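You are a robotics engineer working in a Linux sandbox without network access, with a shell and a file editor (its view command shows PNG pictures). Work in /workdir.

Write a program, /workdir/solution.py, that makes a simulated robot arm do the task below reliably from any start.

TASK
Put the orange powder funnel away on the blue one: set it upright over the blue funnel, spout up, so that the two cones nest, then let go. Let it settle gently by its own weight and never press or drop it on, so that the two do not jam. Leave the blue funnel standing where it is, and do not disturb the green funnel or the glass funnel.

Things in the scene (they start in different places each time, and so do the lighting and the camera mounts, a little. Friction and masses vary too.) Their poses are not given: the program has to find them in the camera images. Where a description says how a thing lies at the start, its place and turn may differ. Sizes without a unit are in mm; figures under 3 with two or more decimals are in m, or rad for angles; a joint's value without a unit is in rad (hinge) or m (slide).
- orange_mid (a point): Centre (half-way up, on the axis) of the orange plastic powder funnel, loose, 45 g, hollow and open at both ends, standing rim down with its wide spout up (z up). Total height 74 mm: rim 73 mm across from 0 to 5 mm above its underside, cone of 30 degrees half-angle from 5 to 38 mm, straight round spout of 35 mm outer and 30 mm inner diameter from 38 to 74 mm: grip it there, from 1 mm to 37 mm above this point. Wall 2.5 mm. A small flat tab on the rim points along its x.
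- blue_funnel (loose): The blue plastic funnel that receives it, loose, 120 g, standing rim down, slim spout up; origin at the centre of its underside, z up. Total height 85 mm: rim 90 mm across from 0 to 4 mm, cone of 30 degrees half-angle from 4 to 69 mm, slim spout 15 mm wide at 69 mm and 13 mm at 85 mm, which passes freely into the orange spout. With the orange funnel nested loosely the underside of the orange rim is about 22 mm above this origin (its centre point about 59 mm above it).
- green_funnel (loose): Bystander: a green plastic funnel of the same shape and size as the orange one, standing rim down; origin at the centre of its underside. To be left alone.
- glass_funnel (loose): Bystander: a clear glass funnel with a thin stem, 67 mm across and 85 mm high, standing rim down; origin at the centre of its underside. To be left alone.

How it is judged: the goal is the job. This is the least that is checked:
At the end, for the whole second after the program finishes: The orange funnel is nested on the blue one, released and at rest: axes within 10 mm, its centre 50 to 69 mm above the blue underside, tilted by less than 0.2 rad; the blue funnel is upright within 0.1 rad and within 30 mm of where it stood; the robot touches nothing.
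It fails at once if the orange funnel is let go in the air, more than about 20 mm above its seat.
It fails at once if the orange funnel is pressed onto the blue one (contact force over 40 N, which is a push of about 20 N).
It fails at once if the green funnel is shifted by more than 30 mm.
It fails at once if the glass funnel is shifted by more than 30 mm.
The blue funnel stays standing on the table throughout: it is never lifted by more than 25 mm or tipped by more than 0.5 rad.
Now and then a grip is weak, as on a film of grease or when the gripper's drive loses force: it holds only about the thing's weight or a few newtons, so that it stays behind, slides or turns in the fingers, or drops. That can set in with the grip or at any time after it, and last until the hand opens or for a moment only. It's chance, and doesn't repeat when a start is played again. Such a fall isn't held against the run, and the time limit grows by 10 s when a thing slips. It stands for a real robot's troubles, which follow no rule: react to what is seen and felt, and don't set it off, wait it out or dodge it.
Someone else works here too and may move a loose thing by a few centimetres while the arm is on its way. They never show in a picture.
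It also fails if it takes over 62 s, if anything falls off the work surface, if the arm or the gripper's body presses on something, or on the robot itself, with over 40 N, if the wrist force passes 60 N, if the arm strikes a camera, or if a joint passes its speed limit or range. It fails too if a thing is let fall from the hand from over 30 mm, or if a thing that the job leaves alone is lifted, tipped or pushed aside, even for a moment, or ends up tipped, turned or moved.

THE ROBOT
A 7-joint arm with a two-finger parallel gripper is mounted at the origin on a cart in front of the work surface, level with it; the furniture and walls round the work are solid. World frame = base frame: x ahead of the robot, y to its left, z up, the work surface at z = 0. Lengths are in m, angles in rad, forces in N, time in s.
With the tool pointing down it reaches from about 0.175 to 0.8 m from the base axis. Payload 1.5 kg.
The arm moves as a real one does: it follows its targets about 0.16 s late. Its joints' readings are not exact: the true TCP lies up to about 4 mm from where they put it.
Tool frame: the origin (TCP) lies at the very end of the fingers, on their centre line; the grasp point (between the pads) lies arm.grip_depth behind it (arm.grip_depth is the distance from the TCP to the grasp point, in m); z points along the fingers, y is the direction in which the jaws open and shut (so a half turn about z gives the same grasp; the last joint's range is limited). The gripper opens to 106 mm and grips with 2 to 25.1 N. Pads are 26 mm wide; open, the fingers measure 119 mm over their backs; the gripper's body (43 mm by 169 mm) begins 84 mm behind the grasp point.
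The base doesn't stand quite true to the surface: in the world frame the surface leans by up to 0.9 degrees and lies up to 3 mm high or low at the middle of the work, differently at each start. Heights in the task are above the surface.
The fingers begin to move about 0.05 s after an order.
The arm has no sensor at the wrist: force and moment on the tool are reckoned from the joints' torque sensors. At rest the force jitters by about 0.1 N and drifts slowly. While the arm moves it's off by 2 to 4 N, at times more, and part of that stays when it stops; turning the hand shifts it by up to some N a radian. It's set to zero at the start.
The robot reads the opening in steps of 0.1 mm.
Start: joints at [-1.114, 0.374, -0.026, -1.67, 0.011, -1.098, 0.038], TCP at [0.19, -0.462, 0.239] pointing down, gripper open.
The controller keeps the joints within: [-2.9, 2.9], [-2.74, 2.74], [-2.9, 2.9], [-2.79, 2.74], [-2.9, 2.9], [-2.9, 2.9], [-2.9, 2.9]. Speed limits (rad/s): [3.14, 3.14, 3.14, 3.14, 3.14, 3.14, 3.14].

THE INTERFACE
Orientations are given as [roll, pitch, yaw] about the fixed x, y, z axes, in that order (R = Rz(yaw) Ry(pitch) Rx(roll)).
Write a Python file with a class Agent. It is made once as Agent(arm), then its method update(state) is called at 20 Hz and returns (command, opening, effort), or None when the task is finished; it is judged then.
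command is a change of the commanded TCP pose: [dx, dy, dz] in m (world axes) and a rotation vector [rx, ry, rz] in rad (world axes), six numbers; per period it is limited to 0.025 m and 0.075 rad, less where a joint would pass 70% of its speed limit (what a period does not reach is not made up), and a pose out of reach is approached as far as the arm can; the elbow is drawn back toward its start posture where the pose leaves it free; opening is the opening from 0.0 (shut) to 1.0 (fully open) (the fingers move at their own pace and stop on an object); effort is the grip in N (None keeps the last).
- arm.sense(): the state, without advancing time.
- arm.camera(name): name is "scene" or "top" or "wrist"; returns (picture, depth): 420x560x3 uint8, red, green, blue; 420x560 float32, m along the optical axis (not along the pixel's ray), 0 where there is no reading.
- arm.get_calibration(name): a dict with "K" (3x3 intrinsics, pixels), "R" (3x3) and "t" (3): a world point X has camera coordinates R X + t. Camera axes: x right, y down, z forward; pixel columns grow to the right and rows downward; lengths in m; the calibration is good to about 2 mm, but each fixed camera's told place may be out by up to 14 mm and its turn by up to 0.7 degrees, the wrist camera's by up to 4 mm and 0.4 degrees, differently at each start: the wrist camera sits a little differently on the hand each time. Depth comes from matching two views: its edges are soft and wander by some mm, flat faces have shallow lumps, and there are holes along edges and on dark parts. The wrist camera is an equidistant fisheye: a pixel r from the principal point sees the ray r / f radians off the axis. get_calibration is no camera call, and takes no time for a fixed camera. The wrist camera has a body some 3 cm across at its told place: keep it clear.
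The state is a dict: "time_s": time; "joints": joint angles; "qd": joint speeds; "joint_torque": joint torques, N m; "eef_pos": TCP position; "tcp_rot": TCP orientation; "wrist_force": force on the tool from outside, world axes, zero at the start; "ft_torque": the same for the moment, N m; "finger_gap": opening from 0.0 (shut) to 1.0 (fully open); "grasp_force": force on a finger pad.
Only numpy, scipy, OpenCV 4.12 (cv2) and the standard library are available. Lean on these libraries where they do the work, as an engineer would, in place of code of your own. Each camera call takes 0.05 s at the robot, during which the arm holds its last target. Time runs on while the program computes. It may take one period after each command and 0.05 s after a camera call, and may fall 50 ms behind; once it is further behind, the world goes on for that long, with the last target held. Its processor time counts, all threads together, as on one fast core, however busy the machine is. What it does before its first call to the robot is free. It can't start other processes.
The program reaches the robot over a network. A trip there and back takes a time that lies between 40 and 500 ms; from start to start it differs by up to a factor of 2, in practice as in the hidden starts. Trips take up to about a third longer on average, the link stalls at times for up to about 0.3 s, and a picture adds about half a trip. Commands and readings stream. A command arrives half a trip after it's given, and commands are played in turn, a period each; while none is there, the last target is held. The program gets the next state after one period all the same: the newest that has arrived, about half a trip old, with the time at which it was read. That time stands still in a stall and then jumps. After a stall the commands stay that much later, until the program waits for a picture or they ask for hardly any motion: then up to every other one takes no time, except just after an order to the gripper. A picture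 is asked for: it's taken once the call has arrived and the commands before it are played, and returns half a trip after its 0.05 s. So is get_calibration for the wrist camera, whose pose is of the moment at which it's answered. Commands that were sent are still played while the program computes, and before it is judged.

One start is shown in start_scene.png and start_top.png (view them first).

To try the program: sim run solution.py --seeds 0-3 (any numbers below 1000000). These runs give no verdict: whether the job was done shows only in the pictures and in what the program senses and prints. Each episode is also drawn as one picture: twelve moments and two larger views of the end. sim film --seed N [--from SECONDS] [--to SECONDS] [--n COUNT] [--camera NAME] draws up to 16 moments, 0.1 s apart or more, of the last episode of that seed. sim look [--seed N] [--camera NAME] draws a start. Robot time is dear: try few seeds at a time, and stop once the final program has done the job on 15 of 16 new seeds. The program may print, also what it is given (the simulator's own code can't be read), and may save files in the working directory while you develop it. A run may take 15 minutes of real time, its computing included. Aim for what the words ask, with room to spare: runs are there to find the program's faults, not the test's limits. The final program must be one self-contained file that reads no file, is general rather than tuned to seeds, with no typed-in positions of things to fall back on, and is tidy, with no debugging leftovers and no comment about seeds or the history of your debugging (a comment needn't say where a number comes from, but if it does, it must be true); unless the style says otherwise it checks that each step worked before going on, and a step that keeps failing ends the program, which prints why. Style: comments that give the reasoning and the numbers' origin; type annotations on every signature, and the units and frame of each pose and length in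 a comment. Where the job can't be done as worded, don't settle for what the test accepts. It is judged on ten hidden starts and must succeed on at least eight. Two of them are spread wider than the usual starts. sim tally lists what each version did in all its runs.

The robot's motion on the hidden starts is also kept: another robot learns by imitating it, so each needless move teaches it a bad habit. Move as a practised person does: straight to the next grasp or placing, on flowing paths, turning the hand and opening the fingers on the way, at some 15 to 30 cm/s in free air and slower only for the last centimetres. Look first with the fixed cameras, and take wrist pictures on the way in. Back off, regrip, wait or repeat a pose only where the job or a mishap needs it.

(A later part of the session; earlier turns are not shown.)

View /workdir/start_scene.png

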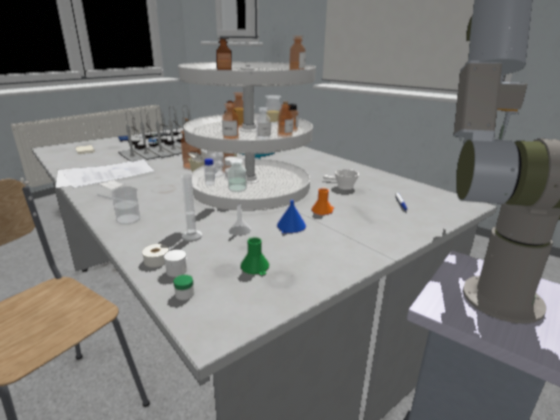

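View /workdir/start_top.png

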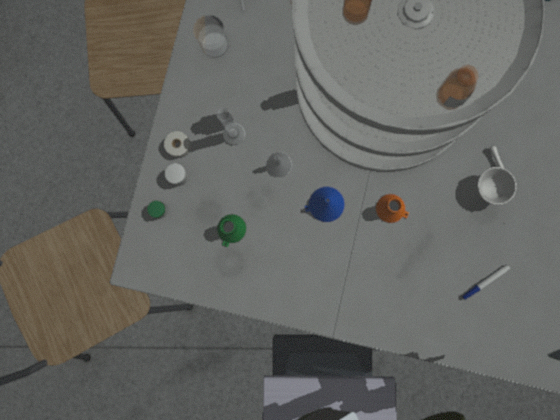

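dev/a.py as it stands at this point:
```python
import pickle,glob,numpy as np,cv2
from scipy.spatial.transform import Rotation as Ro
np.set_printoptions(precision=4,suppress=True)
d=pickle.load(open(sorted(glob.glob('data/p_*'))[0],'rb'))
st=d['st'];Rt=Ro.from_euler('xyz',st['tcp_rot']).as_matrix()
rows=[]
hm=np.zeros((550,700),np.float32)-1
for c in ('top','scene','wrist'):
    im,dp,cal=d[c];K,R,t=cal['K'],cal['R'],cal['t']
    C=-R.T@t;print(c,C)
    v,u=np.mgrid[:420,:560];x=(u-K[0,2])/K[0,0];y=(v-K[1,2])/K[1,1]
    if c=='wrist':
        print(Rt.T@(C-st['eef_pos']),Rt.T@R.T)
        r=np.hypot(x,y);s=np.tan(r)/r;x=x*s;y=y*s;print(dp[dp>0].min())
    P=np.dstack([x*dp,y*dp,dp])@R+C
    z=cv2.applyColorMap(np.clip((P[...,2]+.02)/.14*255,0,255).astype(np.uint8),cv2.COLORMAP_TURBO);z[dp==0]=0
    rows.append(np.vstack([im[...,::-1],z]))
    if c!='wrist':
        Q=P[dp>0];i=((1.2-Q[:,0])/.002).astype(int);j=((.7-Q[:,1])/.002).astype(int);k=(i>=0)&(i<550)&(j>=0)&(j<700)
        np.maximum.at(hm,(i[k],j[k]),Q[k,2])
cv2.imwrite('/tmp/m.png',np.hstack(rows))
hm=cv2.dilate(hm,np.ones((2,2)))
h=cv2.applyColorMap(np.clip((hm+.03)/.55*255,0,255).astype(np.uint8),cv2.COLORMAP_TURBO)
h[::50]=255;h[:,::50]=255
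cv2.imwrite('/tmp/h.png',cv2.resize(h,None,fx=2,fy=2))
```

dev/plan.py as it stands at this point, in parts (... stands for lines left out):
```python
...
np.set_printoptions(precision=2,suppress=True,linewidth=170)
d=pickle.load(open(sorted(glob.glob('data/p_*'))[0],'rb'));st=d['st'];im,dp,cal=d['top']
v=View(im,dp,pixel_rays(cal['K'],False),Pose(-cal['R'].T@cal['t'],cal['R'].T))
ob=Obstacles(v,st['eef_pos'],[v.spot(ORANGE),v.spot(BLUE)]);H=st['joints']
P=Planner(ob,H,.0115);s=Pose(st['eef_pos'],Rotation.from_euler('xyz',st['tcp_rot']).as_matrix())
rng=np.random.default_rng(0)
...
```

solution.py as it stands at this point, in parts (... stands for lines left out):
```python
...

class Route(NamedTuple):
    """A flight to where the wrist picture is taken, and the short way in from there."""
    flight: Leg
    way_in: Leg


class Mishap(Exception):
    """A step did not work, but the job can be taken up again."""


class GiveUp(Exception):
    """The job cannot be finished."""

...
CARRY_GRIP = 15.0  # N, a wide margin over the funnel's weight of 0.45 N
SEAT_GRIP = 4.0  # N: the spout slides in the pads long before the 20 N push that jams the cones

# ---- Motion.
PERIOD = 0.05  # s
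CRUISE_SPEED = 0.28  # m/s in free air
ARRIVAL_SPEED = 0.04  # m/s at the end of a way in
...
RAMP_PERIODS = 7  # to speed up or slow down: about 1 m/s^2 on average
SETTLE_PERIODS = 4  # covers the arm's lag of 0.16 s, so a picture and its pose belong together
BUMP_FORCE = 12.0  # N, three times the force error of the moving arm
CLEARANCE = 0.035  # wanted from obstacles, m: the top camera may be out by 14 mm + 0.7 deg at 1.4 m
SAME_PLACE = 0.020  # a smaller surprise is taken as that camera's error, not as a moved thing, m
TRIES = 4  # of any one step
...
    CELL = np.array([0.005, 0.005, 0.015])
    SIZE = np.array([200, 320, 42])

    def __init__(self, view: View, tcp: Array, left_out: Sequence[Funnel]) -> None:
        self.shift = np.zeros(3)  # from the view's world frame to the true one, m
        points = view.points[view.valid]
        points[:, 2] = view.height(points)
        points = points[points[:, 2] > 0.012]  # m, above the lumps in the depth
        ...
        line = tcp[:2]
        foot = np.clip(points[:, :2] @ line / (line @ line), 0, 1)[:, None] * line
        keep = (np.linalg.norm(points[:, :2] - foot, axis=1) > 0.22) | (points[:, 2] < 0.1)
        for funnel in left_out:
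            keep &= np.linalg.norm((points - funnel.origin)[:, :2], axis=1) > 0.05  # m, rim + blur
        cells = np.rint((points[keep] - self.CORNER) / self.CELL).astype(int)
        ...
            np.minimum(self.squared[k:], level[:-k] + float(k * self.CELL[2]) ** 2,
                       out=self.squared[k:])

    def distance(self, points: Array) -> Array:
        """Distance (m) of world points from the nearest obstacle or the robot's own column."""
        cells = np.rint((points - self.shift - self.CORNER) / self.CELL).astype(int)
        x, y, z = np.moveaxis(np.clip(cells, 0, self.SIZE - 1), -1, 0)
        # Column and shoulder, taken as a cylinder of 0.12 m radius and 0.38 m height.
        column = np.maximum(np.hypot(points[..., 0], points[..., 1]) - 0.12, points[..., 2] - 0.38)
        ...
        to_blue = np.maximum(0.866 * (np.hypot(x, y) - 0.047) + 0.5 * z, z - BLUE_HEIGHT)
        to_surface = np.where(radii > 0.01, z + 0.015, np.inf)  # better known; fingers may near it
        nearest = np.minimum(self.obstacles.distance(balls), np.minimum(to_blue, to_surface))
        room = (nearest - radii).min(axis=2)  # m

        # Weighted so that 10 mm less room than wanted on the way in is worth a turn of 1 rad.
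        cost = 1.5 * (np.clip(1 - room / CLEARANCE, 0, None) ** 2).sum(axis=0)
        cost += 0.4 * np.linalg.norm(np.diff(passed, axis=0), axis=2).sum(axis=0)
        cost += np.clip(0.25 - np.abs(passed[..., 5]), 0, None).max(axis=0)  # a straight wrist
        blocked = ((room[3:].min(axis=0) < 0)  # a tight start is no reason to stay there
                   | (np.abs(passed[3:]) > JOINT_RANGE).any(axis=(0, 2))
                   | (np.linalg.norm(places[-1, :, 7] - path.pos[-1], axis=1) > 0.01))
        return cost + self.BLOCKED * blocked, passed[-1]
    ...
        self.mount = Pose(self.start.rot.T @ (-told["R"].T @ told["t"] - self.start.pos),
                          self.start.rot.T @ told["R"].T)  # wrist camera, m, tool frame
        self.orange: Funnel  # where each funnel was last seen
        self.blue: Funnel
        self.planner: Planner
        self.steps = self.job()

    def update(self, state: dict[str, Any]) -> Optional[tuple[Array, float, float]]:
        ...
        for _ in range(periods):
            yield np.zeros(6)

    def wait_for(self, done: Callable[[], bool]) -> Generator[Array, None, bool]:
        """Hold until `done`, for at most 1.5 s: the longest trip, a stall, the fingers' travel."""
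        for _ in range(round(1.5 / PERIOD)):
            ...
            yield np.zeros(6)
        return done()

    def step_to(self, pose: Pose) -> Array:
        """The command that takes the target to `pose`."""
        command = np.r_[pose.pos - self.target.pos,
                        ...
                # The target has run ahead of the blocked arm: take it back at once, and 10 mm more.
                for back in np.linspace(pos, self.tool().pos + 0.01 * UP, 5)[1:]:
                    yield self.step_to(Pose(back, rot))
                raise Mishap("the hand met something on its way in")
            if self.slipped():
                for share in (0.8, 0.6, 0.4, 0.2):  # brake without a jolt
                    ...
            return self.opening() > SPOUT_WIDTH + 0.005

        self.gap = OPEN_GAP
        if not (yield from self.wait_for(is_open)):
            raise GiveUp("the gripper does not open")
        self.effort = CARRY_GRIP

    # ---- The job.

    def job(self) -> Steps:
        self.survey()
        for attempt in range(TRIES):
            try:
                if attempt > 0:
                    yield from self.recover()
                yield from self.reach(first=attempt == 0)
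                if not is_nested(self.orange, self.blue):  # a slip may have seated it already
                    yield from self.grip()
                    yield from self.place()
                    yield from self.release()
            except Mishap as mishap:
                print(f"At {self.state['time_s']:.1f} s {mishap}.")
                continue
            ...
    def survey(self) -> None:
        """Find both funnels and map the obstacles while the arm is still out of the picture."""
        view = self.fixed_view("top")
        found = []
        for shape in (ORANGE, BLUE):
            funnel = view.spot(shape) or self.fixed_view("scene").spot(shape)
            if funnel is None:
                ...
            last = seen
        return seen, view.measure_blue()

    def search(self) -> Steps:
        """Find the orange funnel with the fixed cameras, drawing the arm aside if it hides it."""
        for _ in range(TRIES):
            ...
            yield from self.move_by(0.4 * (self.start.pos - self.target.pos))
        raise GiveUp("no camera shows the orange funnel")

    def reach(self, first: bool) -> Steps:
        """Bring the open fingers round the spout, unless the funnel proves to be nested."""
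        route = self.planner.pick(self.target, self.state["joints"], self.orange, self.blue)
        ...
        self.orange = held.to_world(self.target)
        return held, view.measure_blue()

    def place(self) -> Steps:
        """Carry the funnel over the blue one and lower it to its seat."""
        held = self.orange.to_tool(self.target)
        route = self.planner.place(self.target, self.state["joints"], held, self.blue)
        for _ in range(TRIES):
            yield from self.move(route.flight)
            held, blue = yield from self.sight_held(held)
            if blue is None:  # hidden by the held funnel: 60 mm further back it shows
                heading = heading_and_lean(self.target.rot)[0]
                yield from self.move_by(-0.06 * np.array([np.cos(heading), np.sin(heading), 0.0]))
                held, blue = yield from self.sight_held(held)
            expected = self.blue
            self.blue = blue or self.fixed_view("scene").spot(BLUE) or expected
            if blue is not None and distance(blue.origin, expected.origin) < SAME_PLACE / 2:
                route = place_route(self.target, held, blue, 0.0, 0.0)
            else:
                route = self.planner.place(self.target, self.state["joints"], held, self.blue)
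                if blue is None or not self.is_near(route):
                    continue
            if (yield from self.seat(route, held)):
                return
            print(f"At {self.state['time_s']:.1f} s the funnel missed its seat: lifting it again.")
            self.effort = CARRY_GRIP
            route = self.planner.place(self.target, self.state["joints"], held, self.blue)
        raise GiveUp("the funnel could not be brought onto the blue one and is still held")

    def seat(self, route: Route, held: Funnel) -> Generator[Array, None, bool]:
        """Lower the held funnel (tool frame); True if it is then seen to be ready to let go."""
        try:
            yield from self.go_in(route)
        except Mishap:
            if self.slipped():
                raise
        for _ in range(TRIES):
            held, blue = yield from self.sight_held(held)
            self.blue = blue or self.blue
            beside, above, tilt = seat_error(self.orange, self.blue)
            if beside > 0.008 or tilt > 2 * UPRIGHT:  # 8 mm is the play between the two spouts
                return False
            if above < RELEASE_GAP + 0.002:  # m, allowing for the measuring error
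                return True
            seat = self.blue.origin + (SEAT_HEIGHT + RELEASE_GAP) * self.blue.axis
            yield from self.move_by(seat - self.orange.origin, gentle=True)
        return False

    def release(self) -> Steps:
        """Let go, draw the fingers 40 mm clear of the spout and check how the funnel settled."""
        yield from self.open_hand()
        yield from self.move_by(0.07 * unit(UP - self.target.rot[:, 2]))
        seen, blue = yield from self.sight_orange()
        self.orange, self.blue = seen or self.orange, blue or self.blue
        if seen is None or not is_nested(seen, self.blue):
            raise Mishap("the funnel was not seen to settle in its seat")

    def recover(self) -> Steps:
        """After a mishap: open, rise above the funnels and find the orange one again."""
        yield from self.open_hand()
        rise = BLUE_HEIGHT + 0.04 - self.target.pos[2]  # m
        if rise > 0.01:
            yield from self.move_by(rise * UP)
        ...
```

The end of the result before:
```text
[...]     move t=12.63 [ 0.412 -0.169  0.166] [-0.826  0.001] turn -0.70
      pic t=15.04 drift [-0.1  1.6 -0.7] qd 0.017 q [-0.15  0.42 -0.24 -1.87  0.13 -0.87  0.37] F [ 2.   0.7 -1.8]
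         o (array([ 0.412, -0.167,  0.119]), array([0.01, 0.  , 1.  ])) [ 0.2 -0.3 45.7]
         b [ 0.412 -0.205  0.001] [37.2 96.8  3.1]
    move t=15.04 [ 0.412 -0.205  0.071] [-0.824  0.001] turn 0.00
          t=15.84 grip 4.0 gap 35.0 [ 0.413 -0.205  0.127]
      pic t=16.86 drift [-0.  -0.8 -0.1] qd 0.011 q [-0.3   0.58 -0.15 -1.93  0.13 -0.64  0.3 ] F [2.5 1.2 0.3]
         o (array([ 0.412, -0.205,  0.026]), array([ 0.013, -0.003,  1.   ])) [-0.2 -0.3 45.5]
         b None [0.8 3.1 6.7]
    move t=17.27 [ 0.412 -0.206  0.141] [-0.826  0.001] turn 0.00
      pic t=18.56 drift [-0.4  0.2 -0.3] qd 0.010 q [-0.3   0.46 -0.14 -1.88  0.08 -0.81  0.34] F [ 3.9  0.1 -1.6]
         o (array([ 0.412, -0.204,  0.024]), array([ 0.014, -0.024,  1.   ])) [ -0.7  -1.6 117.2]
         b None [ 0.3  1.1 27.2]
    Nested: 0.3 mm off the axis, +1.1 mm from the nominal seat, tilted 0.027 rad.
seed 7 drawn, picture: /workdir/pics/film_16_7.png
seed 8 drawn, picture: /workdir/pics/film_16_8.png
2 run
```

```bash
cd /workdir; python3 - <<'E'
s=open('solution.py').read()
def rep(a,b):
    global s
    assert s.count(a)==1,(s.count(a),a); s=s.replace(a,b)
def between(a,b,new):
    global s
    i=s.index(a);j=s.index(b,i);s=s[:i]+new+s[j:]
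between("CLEARANCE = 0.035","TRIES = 4","""MAP_ERROR = 0.030  # m: the top camera may be out by 14 mm, and by 0.7 degrees from 1.4 m up
CLEARANCE = MAP_ERROR + 0.005  # wanted between the robot and mapped obstacles, m
""")
rep("        self.shift = np.zeros(3)  # from the view's world frame to the true one, m\n",
"        self.mapped = mapped  # the two funnels by name, as this view shows them\n        self.shifts = {\"none\": np.zeros(3)}  # by how much the map may be out, m\n")
rep("left_out: Sequence[Funnel]","mapped: dict[str, Funnel]")
rep("for funnel in left_out:","for funnel in mapped.values():")
between("    def distance(self, points","        x, y, z = np.moveaxis(np.clip",'''    def compare(self, name: str, seen: Funnel) -> None:
        """Note where the wrist camera first finds a funnel.

        Either the funnel was moved or the map is out by that much; routes allow for both.
        """
        surprise = (seen.origin - self.mapped[name].origin) * [1, 1, 0]  # m
        self.shifts.setdefault(name, unit(surprise) * min(np.linalg.norm(surprise), MAP_ERROR))

    def distance(self, points: Array) -> Array:
        """Distance (m) of world points from obstacles and the robot's column, for each shift."""
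        shifted = np.array([points - shift for shift in self.shifts.values()])
        cells = np.rint((shifted - self.CORNER) / self.CELL).astype(int)
''')
rep('''    flight: Leg
    way_in: Leg
''','''    flight: Leg
    way_in: Leg

    def is_short(self) -> bool:
        """Whether the way in can take up the flight as a correction: under 70 mm and 0.45 rad."""
        points, start_rot, end_rot, turn = self.flight
        return (distance(points[0], points[-1]) < 0.07 and abs(turn) < 0.45
                and angle_between(start_rot[:, 2], end_rot[:, 2]) < 0.45)
''')
rep("        room = (nearest - radii).min(axis=2)  # m\n","        room = (nearest - radii).min(axis=3)  # m, indexed by the map's shift, progress and route\n")
rep("np.clip(1 - room / CLEARANCE","np.clip(1 - room.min(axis=0) / CLEARANCE")
rep("""        blocked = ((room[3:].min(axis=0) < 0)  # a tight start is no reason to stay there
""","""        cost += [0.0 if route.is_short() else 0.5 for route in routes]  # one more stop to look
        # The first few poses are not counted: a tight start is no reason to stay there.
        blocked = ((room[:, 3:].min(axis=1) < 0).all(axis=0)
""")
between("    def wait_for(","    def step_to",'''    def wait_for(self, done: Callable[[], bool], timeout: float) -> Generator[Array, None, bool]:
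        """Hold until `done`, or for `timeout` (s) on the readings' clock, which stops in a stall."""
        deadline = self.state["time_s"] + timeout
        while not done() and self.state["time_s"] < deadline:
            yield np.zeros(6)
        return done()

''')
rep("self.wait_for(is_open)","self.wait_for(is_open, JAW_TIMEOUT)")
rep("\n# ---- Motion.","JAW_TIMEOUT = 1.5  # s: covers the longest trip, a stall and the fingers' travel\n\n# ---- Motion.")
between("    def job(self)","            except Mishap as mishap",'''    def job(self) -> Steps:
        self.survey()
        for attempt in range(TRIES):
            try:
                nested = attempt > 0 and (yield from self.recover())  # a slip may have seated it
                if not nested and (yield from self.reach()):
                    yield from self.grip()
                    yield from self.place()
                    yield from self.release()
''')
between("        found = []\n        for shape in (ORANGE","    def search(",'''        found = {}
        for shape in (ORANGE, BLUE):
            found[shape.name] = view.spot(shape) or self.fixed_view("scene").spot(shape)
            if found[shape.name] is None:
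                raise GiveUp(f"neither fixed camera shows the {shape.name} funnel")
        self.orange, self.blue = found[ORANGE.name], found[BLUE.name]
        self.planner = Planner(Obstacles(view, self.start.pos, found), self.home,
                               self.arm.grip_depth)

    def sight_blue(self, view: View) -> bool:
        """Update the blue funnel's pose from a wrist picture; False if too little of it shows."""
        seen = view.measure_blue()
        if seen is not None:
            self.blue = seen
            self.planner.obstacles.compare(BLUE.name, seen)
        return seen is not None

    def sight_loose(self) -> Generator[Array, None, bool]:
        """Update the loose orange funnel's pose once it is still; False if it does not show."""
        for _ in range(12):  # pictures: some 6 s for a fallen funnel to stop rolling
            view = yield from self.wrist_view()
            seen = view.measure_orange(self.orange.axis)
            self.sight_blue(view)
            if seen is None:
                return False
            self.planner.obstacles.compare(ORANGE.name, seen)
            last, self.orange = self.orange, seen
            # One standing level (0.05 rad) cannot roll; any other must be seen twice within 2 mm.
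            if (angle_between(seen.axis, view.normal) < 0.05
                    or distance(seen.origin, last.origin) < 0.002):
                break
        return True

''')
between("    def reach(self","    def place(self) -> Steps",'''    def reach(self) -> Generator[Array, None, bool]:
        """Bring the open fingers round the spout; False if the funnel proves to be nested."""
        measured = False
        for _ in range(TRIES + 1):
            route = self.planner.pick(self.target, self.state["joints"], self.orange, self.blue)
            if measured and route.is_short():
                yield from self.go_in(route)
                return True
            yield from self.move(route.flight)
            measured = yield from self.sight_loose()
            if not measured:
                yield from self.search()
            elif is_nested(self.orange, self.blue):
                return False
        raise Mishap("the orange funnel could not be measured from close by")

    def grip(self) -> Steps:
        """Close on the spout; its width and the pads' force tell whether that worked."""
        def is_firm() -> bool:
            return self.state["grasp_force"] > 0.6 * CARRY_GRIP

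        def is_closed() -> bool:
            return is_firm() or self.opening() < SPOUT_WIDTH + 0.001

        for _ in range(TRIES):
            self.gap = 0.0
            yield from self.wait_for(is_closed, JAW_TIMEOUT)
            firm = yield from self.wait_for(is_firm, 0.25)  # s; a sound grip builds up within 0.1
            if self.slipped() or (firm and abs(self.opening() - SPOUT_WIDTH) > 0.004):
                raise Mishap(f"the jaws closed to {1e3 * self.opening():.0f} mm, not on the spout")
            if firm:
                return
            print(f"At {self.state['time_s']:.1f} s the grip is weak: gripping again.")
            yield from self.open_hand()
        raise GiveUp("the gripper does not build up its force")

    def sight_held(self) -> Generator[Array, None, bool]:
        """Update the held funnel and the blue one; False if too little of the blue one shows.

        Both come from one picture, so errors of camera mount and joint readings cancel between them.
        """
        view = yield from self.wrist_view()
        seen = view.measure_orange(self.held.to_world(self.target).axis)
        # A spout between the pads shows orange well within 30 mm of the TCP.
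        in_hand = any((np.linalg.norm(points - self.target.pos, axis=1) < 0.03).sum() > 20
                      for points in view.patches(ORANGE, 1, np.inf))
        if self.slipped() or not in_hand:
            raise Mishap("the funnel slipped out of the fingers")
        if seen is not None:  # it may have slid or turned in the pads
            self.held = seen.to_tool(self.target)
        self.orange = self.held.to_world(self.target)
        return self.sight_blue(view)

''')
s=s[:s.index("    def place(self) -> Steps")]+'''    def place(self) -> Steps:
        """Carry the funnel over the blue one and lower it to its seat."""
        self.held = self.orange.to_tool(self.target)
        measured = False
        for _ in range(2 * TRIES):  # a try is a flight and a way in
            route = self.planner.place(self.target, self.state["joints"], self.held, self.blue)
            if measured and route.is_short():
                if (yield from self.seat(route)):
                    return
                print(f"At {self.state['time_s']:.1f} s the funnel missed its seat: lifting it.")
                self.effort, measured = CARRY_GRIP, False
                continue
            yield from self.move(route.flight)
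            measured = yield from self.sight_held()
            if not measured:  # if the held funnel hides it, it shows from 45 mm further back
                heading = heading_and_lean(self.target.rot)[0]
                yield from self.move_by(-0.045 * np.array([np.cos(heading), np.sin(heading), 0.0]))
                measured = yield from self.sight_held()
            if not measured:
                self.blue = self.fixed_view("scene").spot(BLUE) or self.blue
        raise GiveUp("the funnel could not be brought onto the blue one and is still held")

    def seat(self, route: Route) -> Generator[Array, None, bool]:
        """Lower the held funnel; True once it is seen to be just over its seat."""
        lowering = self.go_in(route)
        for _ in range(TRIES):
            try:
                yield from lowering
            except Bump as bump:  # the funnel is still held: look before deciding
                print(f"At {self.state['time_s']:.1f} s {bump}.")
            yield from self.sight_held()
            beside, above, tilt = seat_error(self.orange, self.blue)
            if beside > 0.008 or tilt > 2 * UPRIGHT:  # 8 mm is the play between the two spouts
                return False
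            if above < RELEASE_GAP + 0.002:  # m, allowing for the measuring error
                return True
            seat = self.blue.origin + (SEAT_HEIGHT + RELEASE_GAP) * self.blue.axis
            lowering = self.move_by(seat - self.orange.origin, gentle=True)
        return False

    def release(self) -> Steps:
        """Let go, draw the fingers clear of the spout and check how the funnel settled."""
        yield from self.open_hand()
        yield from self.move_by(0.07 * unit(UP - self.target.rot[:, 2]))  # m: 28 mm overlap + room
        if not ((yield from self.sight_loose()) and is_nested(self.orange, self.blue)):
            raise Mishap("the funnel was not seen to settle in its seat")

    def recover(self) -> Generator[Array, None, bool]:
        """Open, rise above the funnels and find the orange one again; True if it is nested."""
        yield from self.open_hand()
        rise = BLUE_HEIGHT + 0.04 - self.target.pos[2]  # m
        if rise > 0.01:
            yield from self.move_by(rise * UP)
        if (yield from self.sight_loose()):
            return is_nested(self.orange, self.blue)
        yield from self.search()
        return False
'''
rep('class GiveUp(Exception):','class Bump(Mishap):\n    """The hand met something and has backed off."""\n\n\nclass GiveUp(Exception):')
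rep('raise Mishap("the hand met','raise Bump("the hand met')
rep("        self.blue: Funnel\n","        self.blue: Funnel\n        self.held: Funnel  # the orange funnel while gripped, tool frame\n")
open('solution.py','w').write(s)
p=open('dev/plan.py').read().replace("[v.spot(ORANGE),v.spot(BLUE)]","{'orange':v.spot(ORANGE),'blue':v.spot(BLUE)}");open('dev/plan.py','w').write(p)
E
python3 dev/plan.py
cat > dev/lay.py <<'E'

_B=Agent
class Agent(_B):
    laid=False
    def place(s):
        if s.laid:
            yield from super().place(); return
        s.laid=True
        h=heading_and_lean(s.target.rot)[0]; p=s.target.pos
        yield from s.move(Leg(np.array([p,p+.12*UP,p+.12*UP,p+.03*UP]),s.target.rot,hand_rotation(HD,LN),HD-h))
        yield from s.hold(4); yield from s.open_hand(); p=s.target.pos
        yield from s.move(Leg(np.array([p,p+.1*UP,p+.1*UP,p+.09*UP]),s.target.rot,hand_rotation(h,0),h-HD))
        raise Mishap('TEST laid down')
E
(cat solution.py dev/tail.py dev/lay.py; echo "HD=1.0;LN=1.25") > dev/dbg2.py; sim run dev/dbg2.py --seeds 7
(cat solution.py dev/tail.py dev/lay.py; echo "HD=-1.3;LN=1.25") > dev/dbg2.py; sim run dev/dbg2.py --seeds 1
```

```text
[0.52 0.33 0.  ] [ 0.59 -0.3   0.  ] [1.47] [1.67] [0.92 0.22] -0.35
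[ 0.63 -0.    0.  ] [ 0.43 -0.1   0.  ] [1.78] [1.63] [-0.48  0.45] -0.7
[0.36 0.24 0.  ] [ 0.61 -0.25  0.  ] [1.91] [1.66] [1.62 0.45] -1.0499999999999998
[0.4  0.33 0.  ] [ 0.46 -0.36  0.  ] [1.52] [1.56] [0.92 0.  ] -1.4
[ 0.5 -0.1  0. ] [ 0.6  -0.04  0.  ] [1.13] [2.02] [-0.13  0.22] 0.35
[0.45 0.38 0.  ] [ 0.44 -0.3   0.  ] [1.53] [1.54] [0.92 0.  ] -1.4
[ 0.61 -0.05  0.  ] [0.61 0.05 0.  ] [1.73] [1.59] [-0.13  0.45] 0.0
[0.58 0.2  0.  ] [ 0.61 -0.26  0.  ] [1.62] [1.48] [0.92 0.45] -0.7
[0.64 0.03 0.  ] [0.53 0.24 0.  ] [1.58] [1.53] [-0.13  0.45] 0.0
[ 0.58 -0.22  0.  ] [0.4  0.27 0.  ] [1.27] [1.78] [0.22 0.45] 1.4
[0.61 0.01 0.  ] [0.33 0.14 0.  ] [1.63] [1.51] [2.32 0.  ] -0.35
[0.57 0.31 0.  ] [ 0.62 -0.3   0.  ] [1.61] [1.62] [0.92 0.45] -0.7
[ 0.36 -0.18  0.  ] [ 0.59 -0.05  0.  ] [1.64] [1.65] [0.57 0.45] 0.0
[ 0.58 -0.19  0.  ] [0.33 0.15 0.  ] [1.34] [1.92] [0.22 0.45] 1.4
[ 0.6  -0.06  0.  ] [ 0.38 -0.15  0.  ] [1.61] [1.96] [-0.13  0.45] -0.7
[ 0.62 -0.02  0.  ] [0.37 0.06 0.  ] [1.65] [2.] [-0.13  0.45] -0.7
[ 0.6  -0.29  0.  ] [0.43 0.04 0.  ] [1.15] [1.86] [-0.13  0.45] 1.4
[ 0.58 -0.14  0.  ] [ 0.4  -0.11  0.  ] [1.41] [1.73] [0.22 0.45] 0.35
[0.62 0.02 0.  ] [0.37 0.08 0.  ] [1.66] [1.44] [2.32 0.  ] -0.35
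[0.57 0.33 0.  ] [ 0.55 -0.26  0.  ] [1.48] [1.57] [0.92 0.  ] 0.0
[0.52 0.19 0.  ] [ 0.58 -0.17  0.  ] [1.72] [1.44] [1.27 0.45] -0.7
[0.42 0.33 0.  ] [ 0.34 -0.25  0.  ] [1.5] [1.58] [0.92 0.  ] -1.4
[0.37 0.26 0.  ] [ 0.59 -0.23  0.  ] [1.91] [1.64] [1.62 0.45] -1.0499999999999998
[0.33 0.2  0.  ] [ 0.46 -0.36  0.  ] [1.51] [1.53] [0.57 0.  ] -1.4
[0.55 0.33 0.  ] [ 0.63 -0.3   0.  ] [1.68] [1.92] [0.92 0.45] -0.7
[0.34 0.37 0.  ] [ 0.58 -0.23  0.  ] [1.76] [1.86] [1.62 0.22] -0.7
[0.37 0.04 0.  ] [ 0.6  -0.01  0.  ] [1.59] [1.54] [0.92 0.22] -0.7
[ 0.58 -0.14  0.  ] [0.5  0.21 0.  ] [1.41] [1.7] [0.22 0.45] 0.7
(array([0.  , 0.22, 0.45]), array([129,  24,  23]))
0 X X X X X X -0.45 -0.45 X X X -0.45 X -0.45
30 0.45 -0.45 -0.45 -0.45 -0.45 0.45 X X -0.45 -0.45 -0.45 X X X
60 0.45 -0.75 -0.75 -0.90 -0.60 -0.45 0.45 0.45 -0.60 X 0.45 -0.60 X
90 0.45 -0.60 -0.90 0.45 -0.60 -0.75 0.90 -0.60 0.75 0.90 -0.60 -0.90 -0.90 X -0.45
120 0.45 -0.90 -0.90 -0.90 -0.90 0.45 0.45 0.45 -0.90 -0.75 1.05 0.60 -0.90
150 0.45 -0.45 -0.90 0.45 0.45 0.45 0.45 -0.45 0.45 0.45 0.45 0.45 0.45 1.20 0.90 0.45 0.45 0.45
180 0.45 0.45 0.45 -0.45 0.45 0.45 0.45 X 0.60 0.90 0.45 0.75 0.45 -0.45 0.45 0.45
210 0.60 -0.45 0.90 0.45 -0.45 0.45 0.45 0.45 -0.45 0.45 -0.45
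240 0.45 -0.75 -0.75 0.75 0.45 -0.45 0.45 1.20 -0.90 -0.90 -0.45 -0.90 0.45 0.45 -0.90 0.90
270 0.45 -0.45 -0.75 0.90 -0.90 -0.60 1.05 0.45 -0.60 -0.90 -0.75 0.45 0.45 1.20 0.75 0.45
300 0.45 -0.45 -0.90 -0.45 -0.60 -0.45 -0.45 0.45 0.75 -0.45 X 0.45 X
330 X -0.45 0.45 X -0.45 X X X X -0.45 X X 0.45 X
seed 7: ran (22.91 s, 0.39 s of it while the program computed)
  peaks (forces smoothed over 0.04 s; joint_speed as a share of its limit): {'wrist_N': 1.69, 'joint_speed': 0.57}
  printed:
    id 159620
    survey [ 0.425 -0.199  0.   ] [0.559 0.062 0.   ]
    move t=0.09 [ 0.425 -0.199  0.115] [-0.481  0.   ] turn 0.70
      pic t=2.63 drift [-0.5 -4.2  6.1] qd 0.035 q [-0.48  0.44  0.12 -1.95 -0.08 -0.74  0.16] F [-2.1  3.2  0.4]
         o (array([ 0.419, -0.206, -0.003]), array([-0.005, -0.015,  1.   ])) [ -5.8   4.9 124.4]
         b None [303.7 -25.4  16.2]
    move t=2.63 [ 0.418 -0.207  0.043] [-0.482  0.   ] turn 0.00
          t=4.15 grip 15.0 gap 34.5 [ 0.418 -0.206  0.043]
    move t=4.15 [ 0.418 -0.207  0.073] [1.   1.25] turn 1.48
    move t=7.25 [ 0.418 -0.207  0.163] [-0.482  0.   ] turn -1.48
    At 9.8 s TEST laid down.
      pic t=10.35 drift [0.6 1.7 0.5] qd 0.020 q [-0.28  0.44 -0.17 -1.83  0.09 -0.88 -0.01] F [-1.6  1.9 -1.1]
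         o (array([ 0.43 , -0.2  ,  0.033]), array([-0.489, -0.827, -0.279])) [  7.8  -9.6 130.6]
         b [ 0.554  0.058 -0.   ] [ 321.4  -32.7 1843.1]
      pic t=10.96 drift [ 0.8 -1.5 -1. ] qd 0.014 q [-0.29  0.44 -0.16 -1.83  0.09 -0.88 -0.01] F [-1.5  3.  -0.1]
         o (array([ 0.431, -0.199,  0.033]), array([-0.489, -0.827, -0.278])) [  6.4 -11.6 129.6]
         b [0.554 0.059 0.001] [ 321.5  -32.9 1841. ]
    move t=10.96 [ 0.386 -0.275  0.115] [-2.105 -0.75 ] turn -1.62
      pic t=13.66 drift [0.2 0.1 0.1] qd 0.052 q [-0.98  0.72 -0.03 -1.68  0.71 -1.25  0.68] F [-0.6 -4.3  1. ]
         o (array([ 0.431, -0.2  ,  0.033]), array([-0.486, -0.83 , -0.272])) [ -7.6  -0.5 119.4]
         b [0.556 0.058 0.002] [ 322.4  -33.1 1830.5]
    move t=13.66 [ 0.407 -0.241  0.015] [-2.101 -0.9  ] turn 0.00
          t=14.88 grip 0.0 gap 69.9 [ 0.406 -0.243  0.021]
          t=15.32 grip 15.0 gap 34.3 [ 0.407 -0.241  0.015]
    move t=15.32 [0.488 0.105 0.169] [-1.758  0.931] turn 0.35
      pic t=18.23 drift [-1.3 -0.6  0.2] qd 0.024 q [ 0.68  0.88 -0.12 -1.45 -0.53 -1.54  2.56] F [-0.9 -1.3 -0.9]
         o (array([0.488, 0.109, 0.12 ]), array([-0.009, -0.016,  1.   ])) [-42.7  -0.3  25.9]
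         b [0.557 0.06  0.   ] [85.8 96.9  5.9]
    move t=18.23 [0.556 0.055 0.075] [-1.759  0.932] turn 0.00
          t=19.10 grip 4.0 gap 34.4 [0.551 0.056 0.134]
      pic t=20.11 drift [0.8 0.6 0.4] qd 0.010 q [ 0.57  1.09 -0.15 -1.32 -0.58 -1.42  2.51] F [ 0.5  0.3 -1.1]
         o (array([0.558, 0.06 , 0.026]), array([-0.008, -0.009,  1.   ])) [-42.4  -0.5  26. ]
         b [0.558 0.062 0.   ] [1.4 4.  9.1]
    move t=20.39 [0.563 0.087 0.138] [-1.758  0.934] turn 0.00
      pic t=21.52 drift [-0.3  0.2 -1.2] qd 0.007 q [ 0.6   1.03 -0.15 -1.23 -0.55 -1.55  2.45] F [ 0.5 -0.2 -1.5]
         o (array([0.557, 0.061, 0.023]), array([0.012, 0.01 , 1.   ])) [-75.6   0.2  89.6]
         b [0.557 0.061 0.001] [ 1.6  0.2 28.4]
    Nested: 1.6 mm off the axis, +0.2 mm from the nominal seat, tilted 0.028 rad.
seed 7 drawn, picture: /workdir/pics/film_17_7.png
1 run
seed 1: ran (38.08 s, 0.36 s of it while the program computed)
  peaks (forces smoothed over 0.04 s; joint_speed as a share of its limit): {'wrist_N': 1.63, 'joint_speed': 0.66}
  printed:
    id 159989
    survey [0.555 0.065 0.   ] [ 0.475 -0.336  0.   ]
    move t=0.08 [0.555 0.065 0.115] [0.219 0.   ] turn 1.40
      pic t=3.58 drift [ 0.2 -4.3  3.1] qd 0.046 q [-0.03  0.56  0.27 -1.73 -0.19 -0.87  0.1 ] F [ 1.7  8.9 -0. ]
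         o (array([ 0.566,  0.048, -0.002]), array([ 0.022, -0.005,  1.   ])) [  6.7  14.7 120.2]
         b None [394.3 -24.   22.1]
    move t=3.58 [0.567 0.047 0.045] [0.218 0.   ] turn 0.00
          t=5.07 grip 15.0 gap 34.8 [0.568 0.048 0.044]
    move t=5.07 [0.567 0.047 0.075] [-1.3   1.25] turn -1.52
    move t=7.83 [0.567 0.047 0.165] [0.218 0.   ] turn 1.52
    At 9.9 s TEST laid down.
      pic t=10.37 drift [-1.  -1.1  0.1] qd 0.043 q [-0.08  0.52  0.29 -1.65 -0.17 -1.    0.06] F [2.5 6.5 0.2]
         o (array([0.574, 0.054, 0.034]), array([-0.352,  0.902, -0.25 ])) [  9.3  -5.8 131. ]
         b None [ 431.7  -34.7 1823.8]
      pic t=10.95 drift [ 1.2  1.8 -0.7] qd 0.041 q [-0.06  0.53  0.27 -1.64 -0.16 -1.    0.05] F [2.9 7.4 0.2]
         o (array([0.573, 0.052, 0.034]), array([-0.337,  0.906, -0.257])) [  6.3  -2.  130. ]
         b None [ 429.6  -34.6 1830.9]
      pic t=11.43 drift [ 0.1  0.1 -0. ] qd 0.045 q [-0.05  0.53  0.26 -1.63 -0.15 -1.    0.04] F [3.2 7.  0.1]
         o (array([0.573, 0.051, 0.034]), array([-0.334,  0.906, -0.259])) [  6.1  -1.8 129.9]
         b None [ 429.5  -34.6 1832.9]
    move t=11.43 [0.545 0.127 0.115] [ 1.923 -0.6  ] turn 1.70
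      pic t=13.89 drift [-0.2 -0.4 -0.2] qd 0.073 q [ 0.47  0.68  0.13 -1.77 -0.81 -1.02 -0.79] F [-6.2 12.3 -5. ]
         o (array([0.573, 0.046, 0.034]), array([-0.333,  0.907, -0.259])) [-25.1  -1.7 114.7]
         b [ 0.48  -0.367  0.003] [ 453.6  -32.9 1833.1]
      pic t=14.38 drift [0.2 0.4 0.1] qd 0.059 q [ 0.49  0.69  0.11 -1.77 -0.79 -1.01 -0.8 ] F [-6.7 11.9 -4.5]
         o (array([0.574, 0.048, 0.035]), array([-0.331,  0.907, -0.261])) [-25.2  -0.5 113.8]
         b None [ 455.1  -32.  1834.9]
      pic t=14.86 drift [0.  0.1 0. ] qd 0.055 q [ 0.51  0.69  0.08 -1.76 -0.78 -1.01 -0.81] F [-6.7 12.4 -4.5]
         o (array([0.574, 0.048, 0.035]), array([-0.333,  0.907, -0.257])) [-25.   -0.5 114. ]
         b [ 0.481 -0.365  0.003] [ 453.6  -33.  1832.3]
    move t=14.86 [0.557 0.094 0.014] [ 1.923 -0.6  ] turn -0.00
          t=16.09 grip 0.0 gap 69.9 [0.556 0.096 0.02 ]
          t=16.49 grip 14.9 gap 34.5 [0.557 0.094 0.015]
    move t=16.49 [ 0.402 -0.368  0.175] [1.203 1.22 ] turn -0.70
      pic t=19.66 drift [0.  0.7 0.1] qd 0.038 q [-1.33  1.02  0.41 -1.16  0.58 -1.8  -2.25] F [-5.1  3.4  1.4]
         o (array([ 0.398, -0.374,  0.122]), array([0.   , 0.009, 1.   ])) [-53.2  -0.9  11.4]
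         b None [86.3 94.9 17.7]
    move t=19.66 [ 0.386 -0.409  0.175] [1.205 1.218] turn 0.00
      pic t=20.65 drift [ 0.3 -0.3  0.2] qd 0.024 q [-1.38  1.08  0.48 -1.03  0.52 -1.88 -2.2 ] F [-3.4  3.   1.9]
         o (array([ 0.383, -0.416,  0.122]), array([-0.006,  0.008,  1.   ])) [-53.2  -0.7  11.4]
         b None [113.8  94.6  23.8]
    move t=20.65 [ 0.406 -0.343  0.174] [1.204 1.226] turn 0.00
      pic t=21.96 drift [-0.4 -1.2 -0.6] qd 0.019 q [-1.36  0.99  0.48 -1.26  0.56 -1.73 -2.24] F [-5.5  3.2  1.5]
         o (array([ 0.401, -0.35 ,  0.119]), array([-0., -0.,  1.])) [-53.1  -0.6  11.4]
         b None [85.5 97.2  0.6]
    move t=21.96 [ 0.389 -0.386  0.173] [1.203 1.225] turn 0.00
      pic t=22.96 drift [0.4 1.3 0.6] qd 0.012 q [-1.4   1.04  0.51 -1.14  0.51 -1.82 -2.2 ] F [-3.3  5.3  2.3]
         o (array([ 0.385, -0.391,  0.12 ]), array([-0.001, -0.001,  1.   ])) [-52.9  -0.7  11.4]
         b None [113.3  98.    1.7]
    move t=22.96 [ 0.407 -0.346  0.173] [1.204 1.225] turn 0.00
      pic t=24.22 drift [-0.6 -1.  -0.6] qd 0.010 q [-1.37  0.99  0.51 -1.26  0.54 -1.73 -2.22] F [-5.1  3.8  1.6]
         o (array([ 0.402, -0.353,  0.119]), array([0.004, 0.   , 1.   ])) [-53.   -0.7  11.4]
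         b None [85.8 97.1  3.8]
    move t=24.22 [ 0.39  -0.389  0.173] [1.203 1.224] turn 0.00
      pic t=25.20 drift [0.7 1.1 0.7] qd 0.010 q [-1.41  1.05  0.54 -1.13  0.49 -1.82 -2.18] F [-3.4  5.   2. ]
         o (array([ 0.387, -0.394,  0.12 ]), array([0.003, 0.002, 1.   ])) [-53.4  -0.7  11.3]
         b None [113.2  97.5   4.2]
    move t=25.20 [ 0.407 -0.348  0.174] [1.204 1.228] turn 0.00
      pic t=26.46 drift [-0.8 -1.4 -0.5] qd 0.011 q [-1.39  1.    0.53 -1.26  0.53 -1.73 -2.21] F [-4.2  3.   1.3]
         o (array([ 0.402, -0.355,  0.119]), array([-0.004,  0.001,  1.   ])) [-53.2  -0.6  11.3]
         b None [86.  97.3  4.5]
    move t=26.46 [ 0.39  -0.391  0.173] [1.203 1.228] turn 0.00
      pic t=27.45 drift [0.8 1.4 0.5] qd 0.009 q [-1.42  1.05  0.55 -1.13  0.49 -1.82 -2.18] F [-4.4  4.2  0.1]
         o (array([ 0.386, -0.396,  0.12 ]), array([-0.003,  0.   ,  1.   ])) [-53.2  -0.6  11.4]
         b None [113.3  97.7   2.7]
    move t=27.45 [ 0.406 -0.346  0.174] [1.205 1.227] turn 0.00
      pic t=28.71 drift [-0.8 -1.5 -0.5] qd 0.009 q [-1.39  1.    0.54 -1.27  0.52 -1.72 -2.21] F [-4.8  2.8  0.9]
         o (array([ 0.401, -0.353,  0.12 ]), array([ 0.003, -0.007,  1.   ])) [-52.7  -0.8  11.6]
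         b None [86.  97.8  7.8]
    move t=28.71 [ 0.389 -0.39   0.173] [1.202 1.227] turn 0.00
      pic t=29.70 drift [0.8 1.5 0.4] qd 0.008 q [-1.42  1.05  0.56 -1.14  0.48 -1.81 -2.18] F [-3.6  4.5  2.1]
         o (array([ 0.385, -0.394,  0.12 ]), array([ 0.003, -0.003,  1.   ])) [-53.1  -0.8  11.4]
         b None [113.5  97.9   4.2]
    move t=29.70 [ 0.405 -0.341  0.173] [1.205 1.225] turn 0.00
      pic t=30.98 drift [-0.8 -1.7 -0.5] qd 0.010 q [-1.39  0.99  0.54 -1.29  0.53 -1.71 -2.22] F [-3.4  3.2  2.1]
         o (array([ 0.4  , -0.349,  0.119]), array([-0.001,  0.002,  1.   ])) [-53.1  -0.7  11.4]
         b None [86.1 97.1  1.9]
    move t=30.98 [ 0.388 -0.384  0.173] [1.202 1.225] turn 0.00
      pic t=31.98 drift [0.8 1.6 0.4] qd 0.008 q [-1.42  1.04  0.56 -1.16  0.49 -1.8  -2.19] F [-5.4  5.5  1.2]
         o (array([ 0.385, -0.389,  0.119]), array([-0.004,  0.003,  1.   ])) [-53.2  -0.5  11.4]
         b None [113.5  97.5   5.2]
    move t=31.98 [ 0.406 -0.346  0.174] [1.204 1.226] turn 0.00
      pic t=33.18 drift [-0.8 -1.4 -0.4] qd 0.008 q [-1.39  0.99  0.55 -1.27  0.52 -1.72 -2.2 ] F [-5.5  2.7  3.1]
         o (array([ 0.4  , -0.354,  0.119]), array([ 0.006, -0.   ,  1.   ])) [-53.3  -0.8  11.3]
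         b None [86.  97.4  6. ]
    move t=33.18 [ 0.389 -0.39   0.173] [1.202 1.226] turn 0.00
      pic t=34.19 drift [0.8 1.5 0.4] qd 0.007 q [-1.42  1.05  0.56 -1.14  0.48 -1.81 -2.17] F [-3.7  3.8  1.4]
         o (array([ 0.385, -0.394,  0.12 ]), array([ 0.004, -0.   ,  1.   ])) [-53.2  -0.7  11.4]
         b None [113.3  97.9   4.1]
    move t=34.19 [ 0.406 -0.344  0.174] [1.205 1.227] turn 0.00
      pic t=35.46 drift [-0.8 -1.5 -0.4] qd 0.007 q [-1.4   0.99  0.55 -1.28  0.52 -1.71 -2.21] F [-5.7  2.5  2.2]
         o (array([ 0.401, -0.352,  0.119]), array([-0.001, -0.002,  1.   ])) [-53.2  -0.7  11.4]
         b None [86.  97.2  1.8]
    move t=35.46 [ 0.389 -0.388  0.173] [1.202 1.227] turn 0.00
      pic t=36.44 drift [0.8 1.5 0.4] qd 0.009 q [-1.42  1.04  0.56 -1.15  0.48 -1.81 -2.18] F [-5.3  4.3  2. ]
         o (array([ 0.385, -0.392,  0.12 ]), array([-0.002, -0.003,  1.   ])) [-53.   -0.7  11.5]
         b None [113.4  97.8   3.8]
    Stopped: the funnel could not be brought onto the blue one and is still held.
seed 1 drawn, picture: /workdir/pics/film_18_1.png
1 run
```

View /workdir/pics/film_18_1.png

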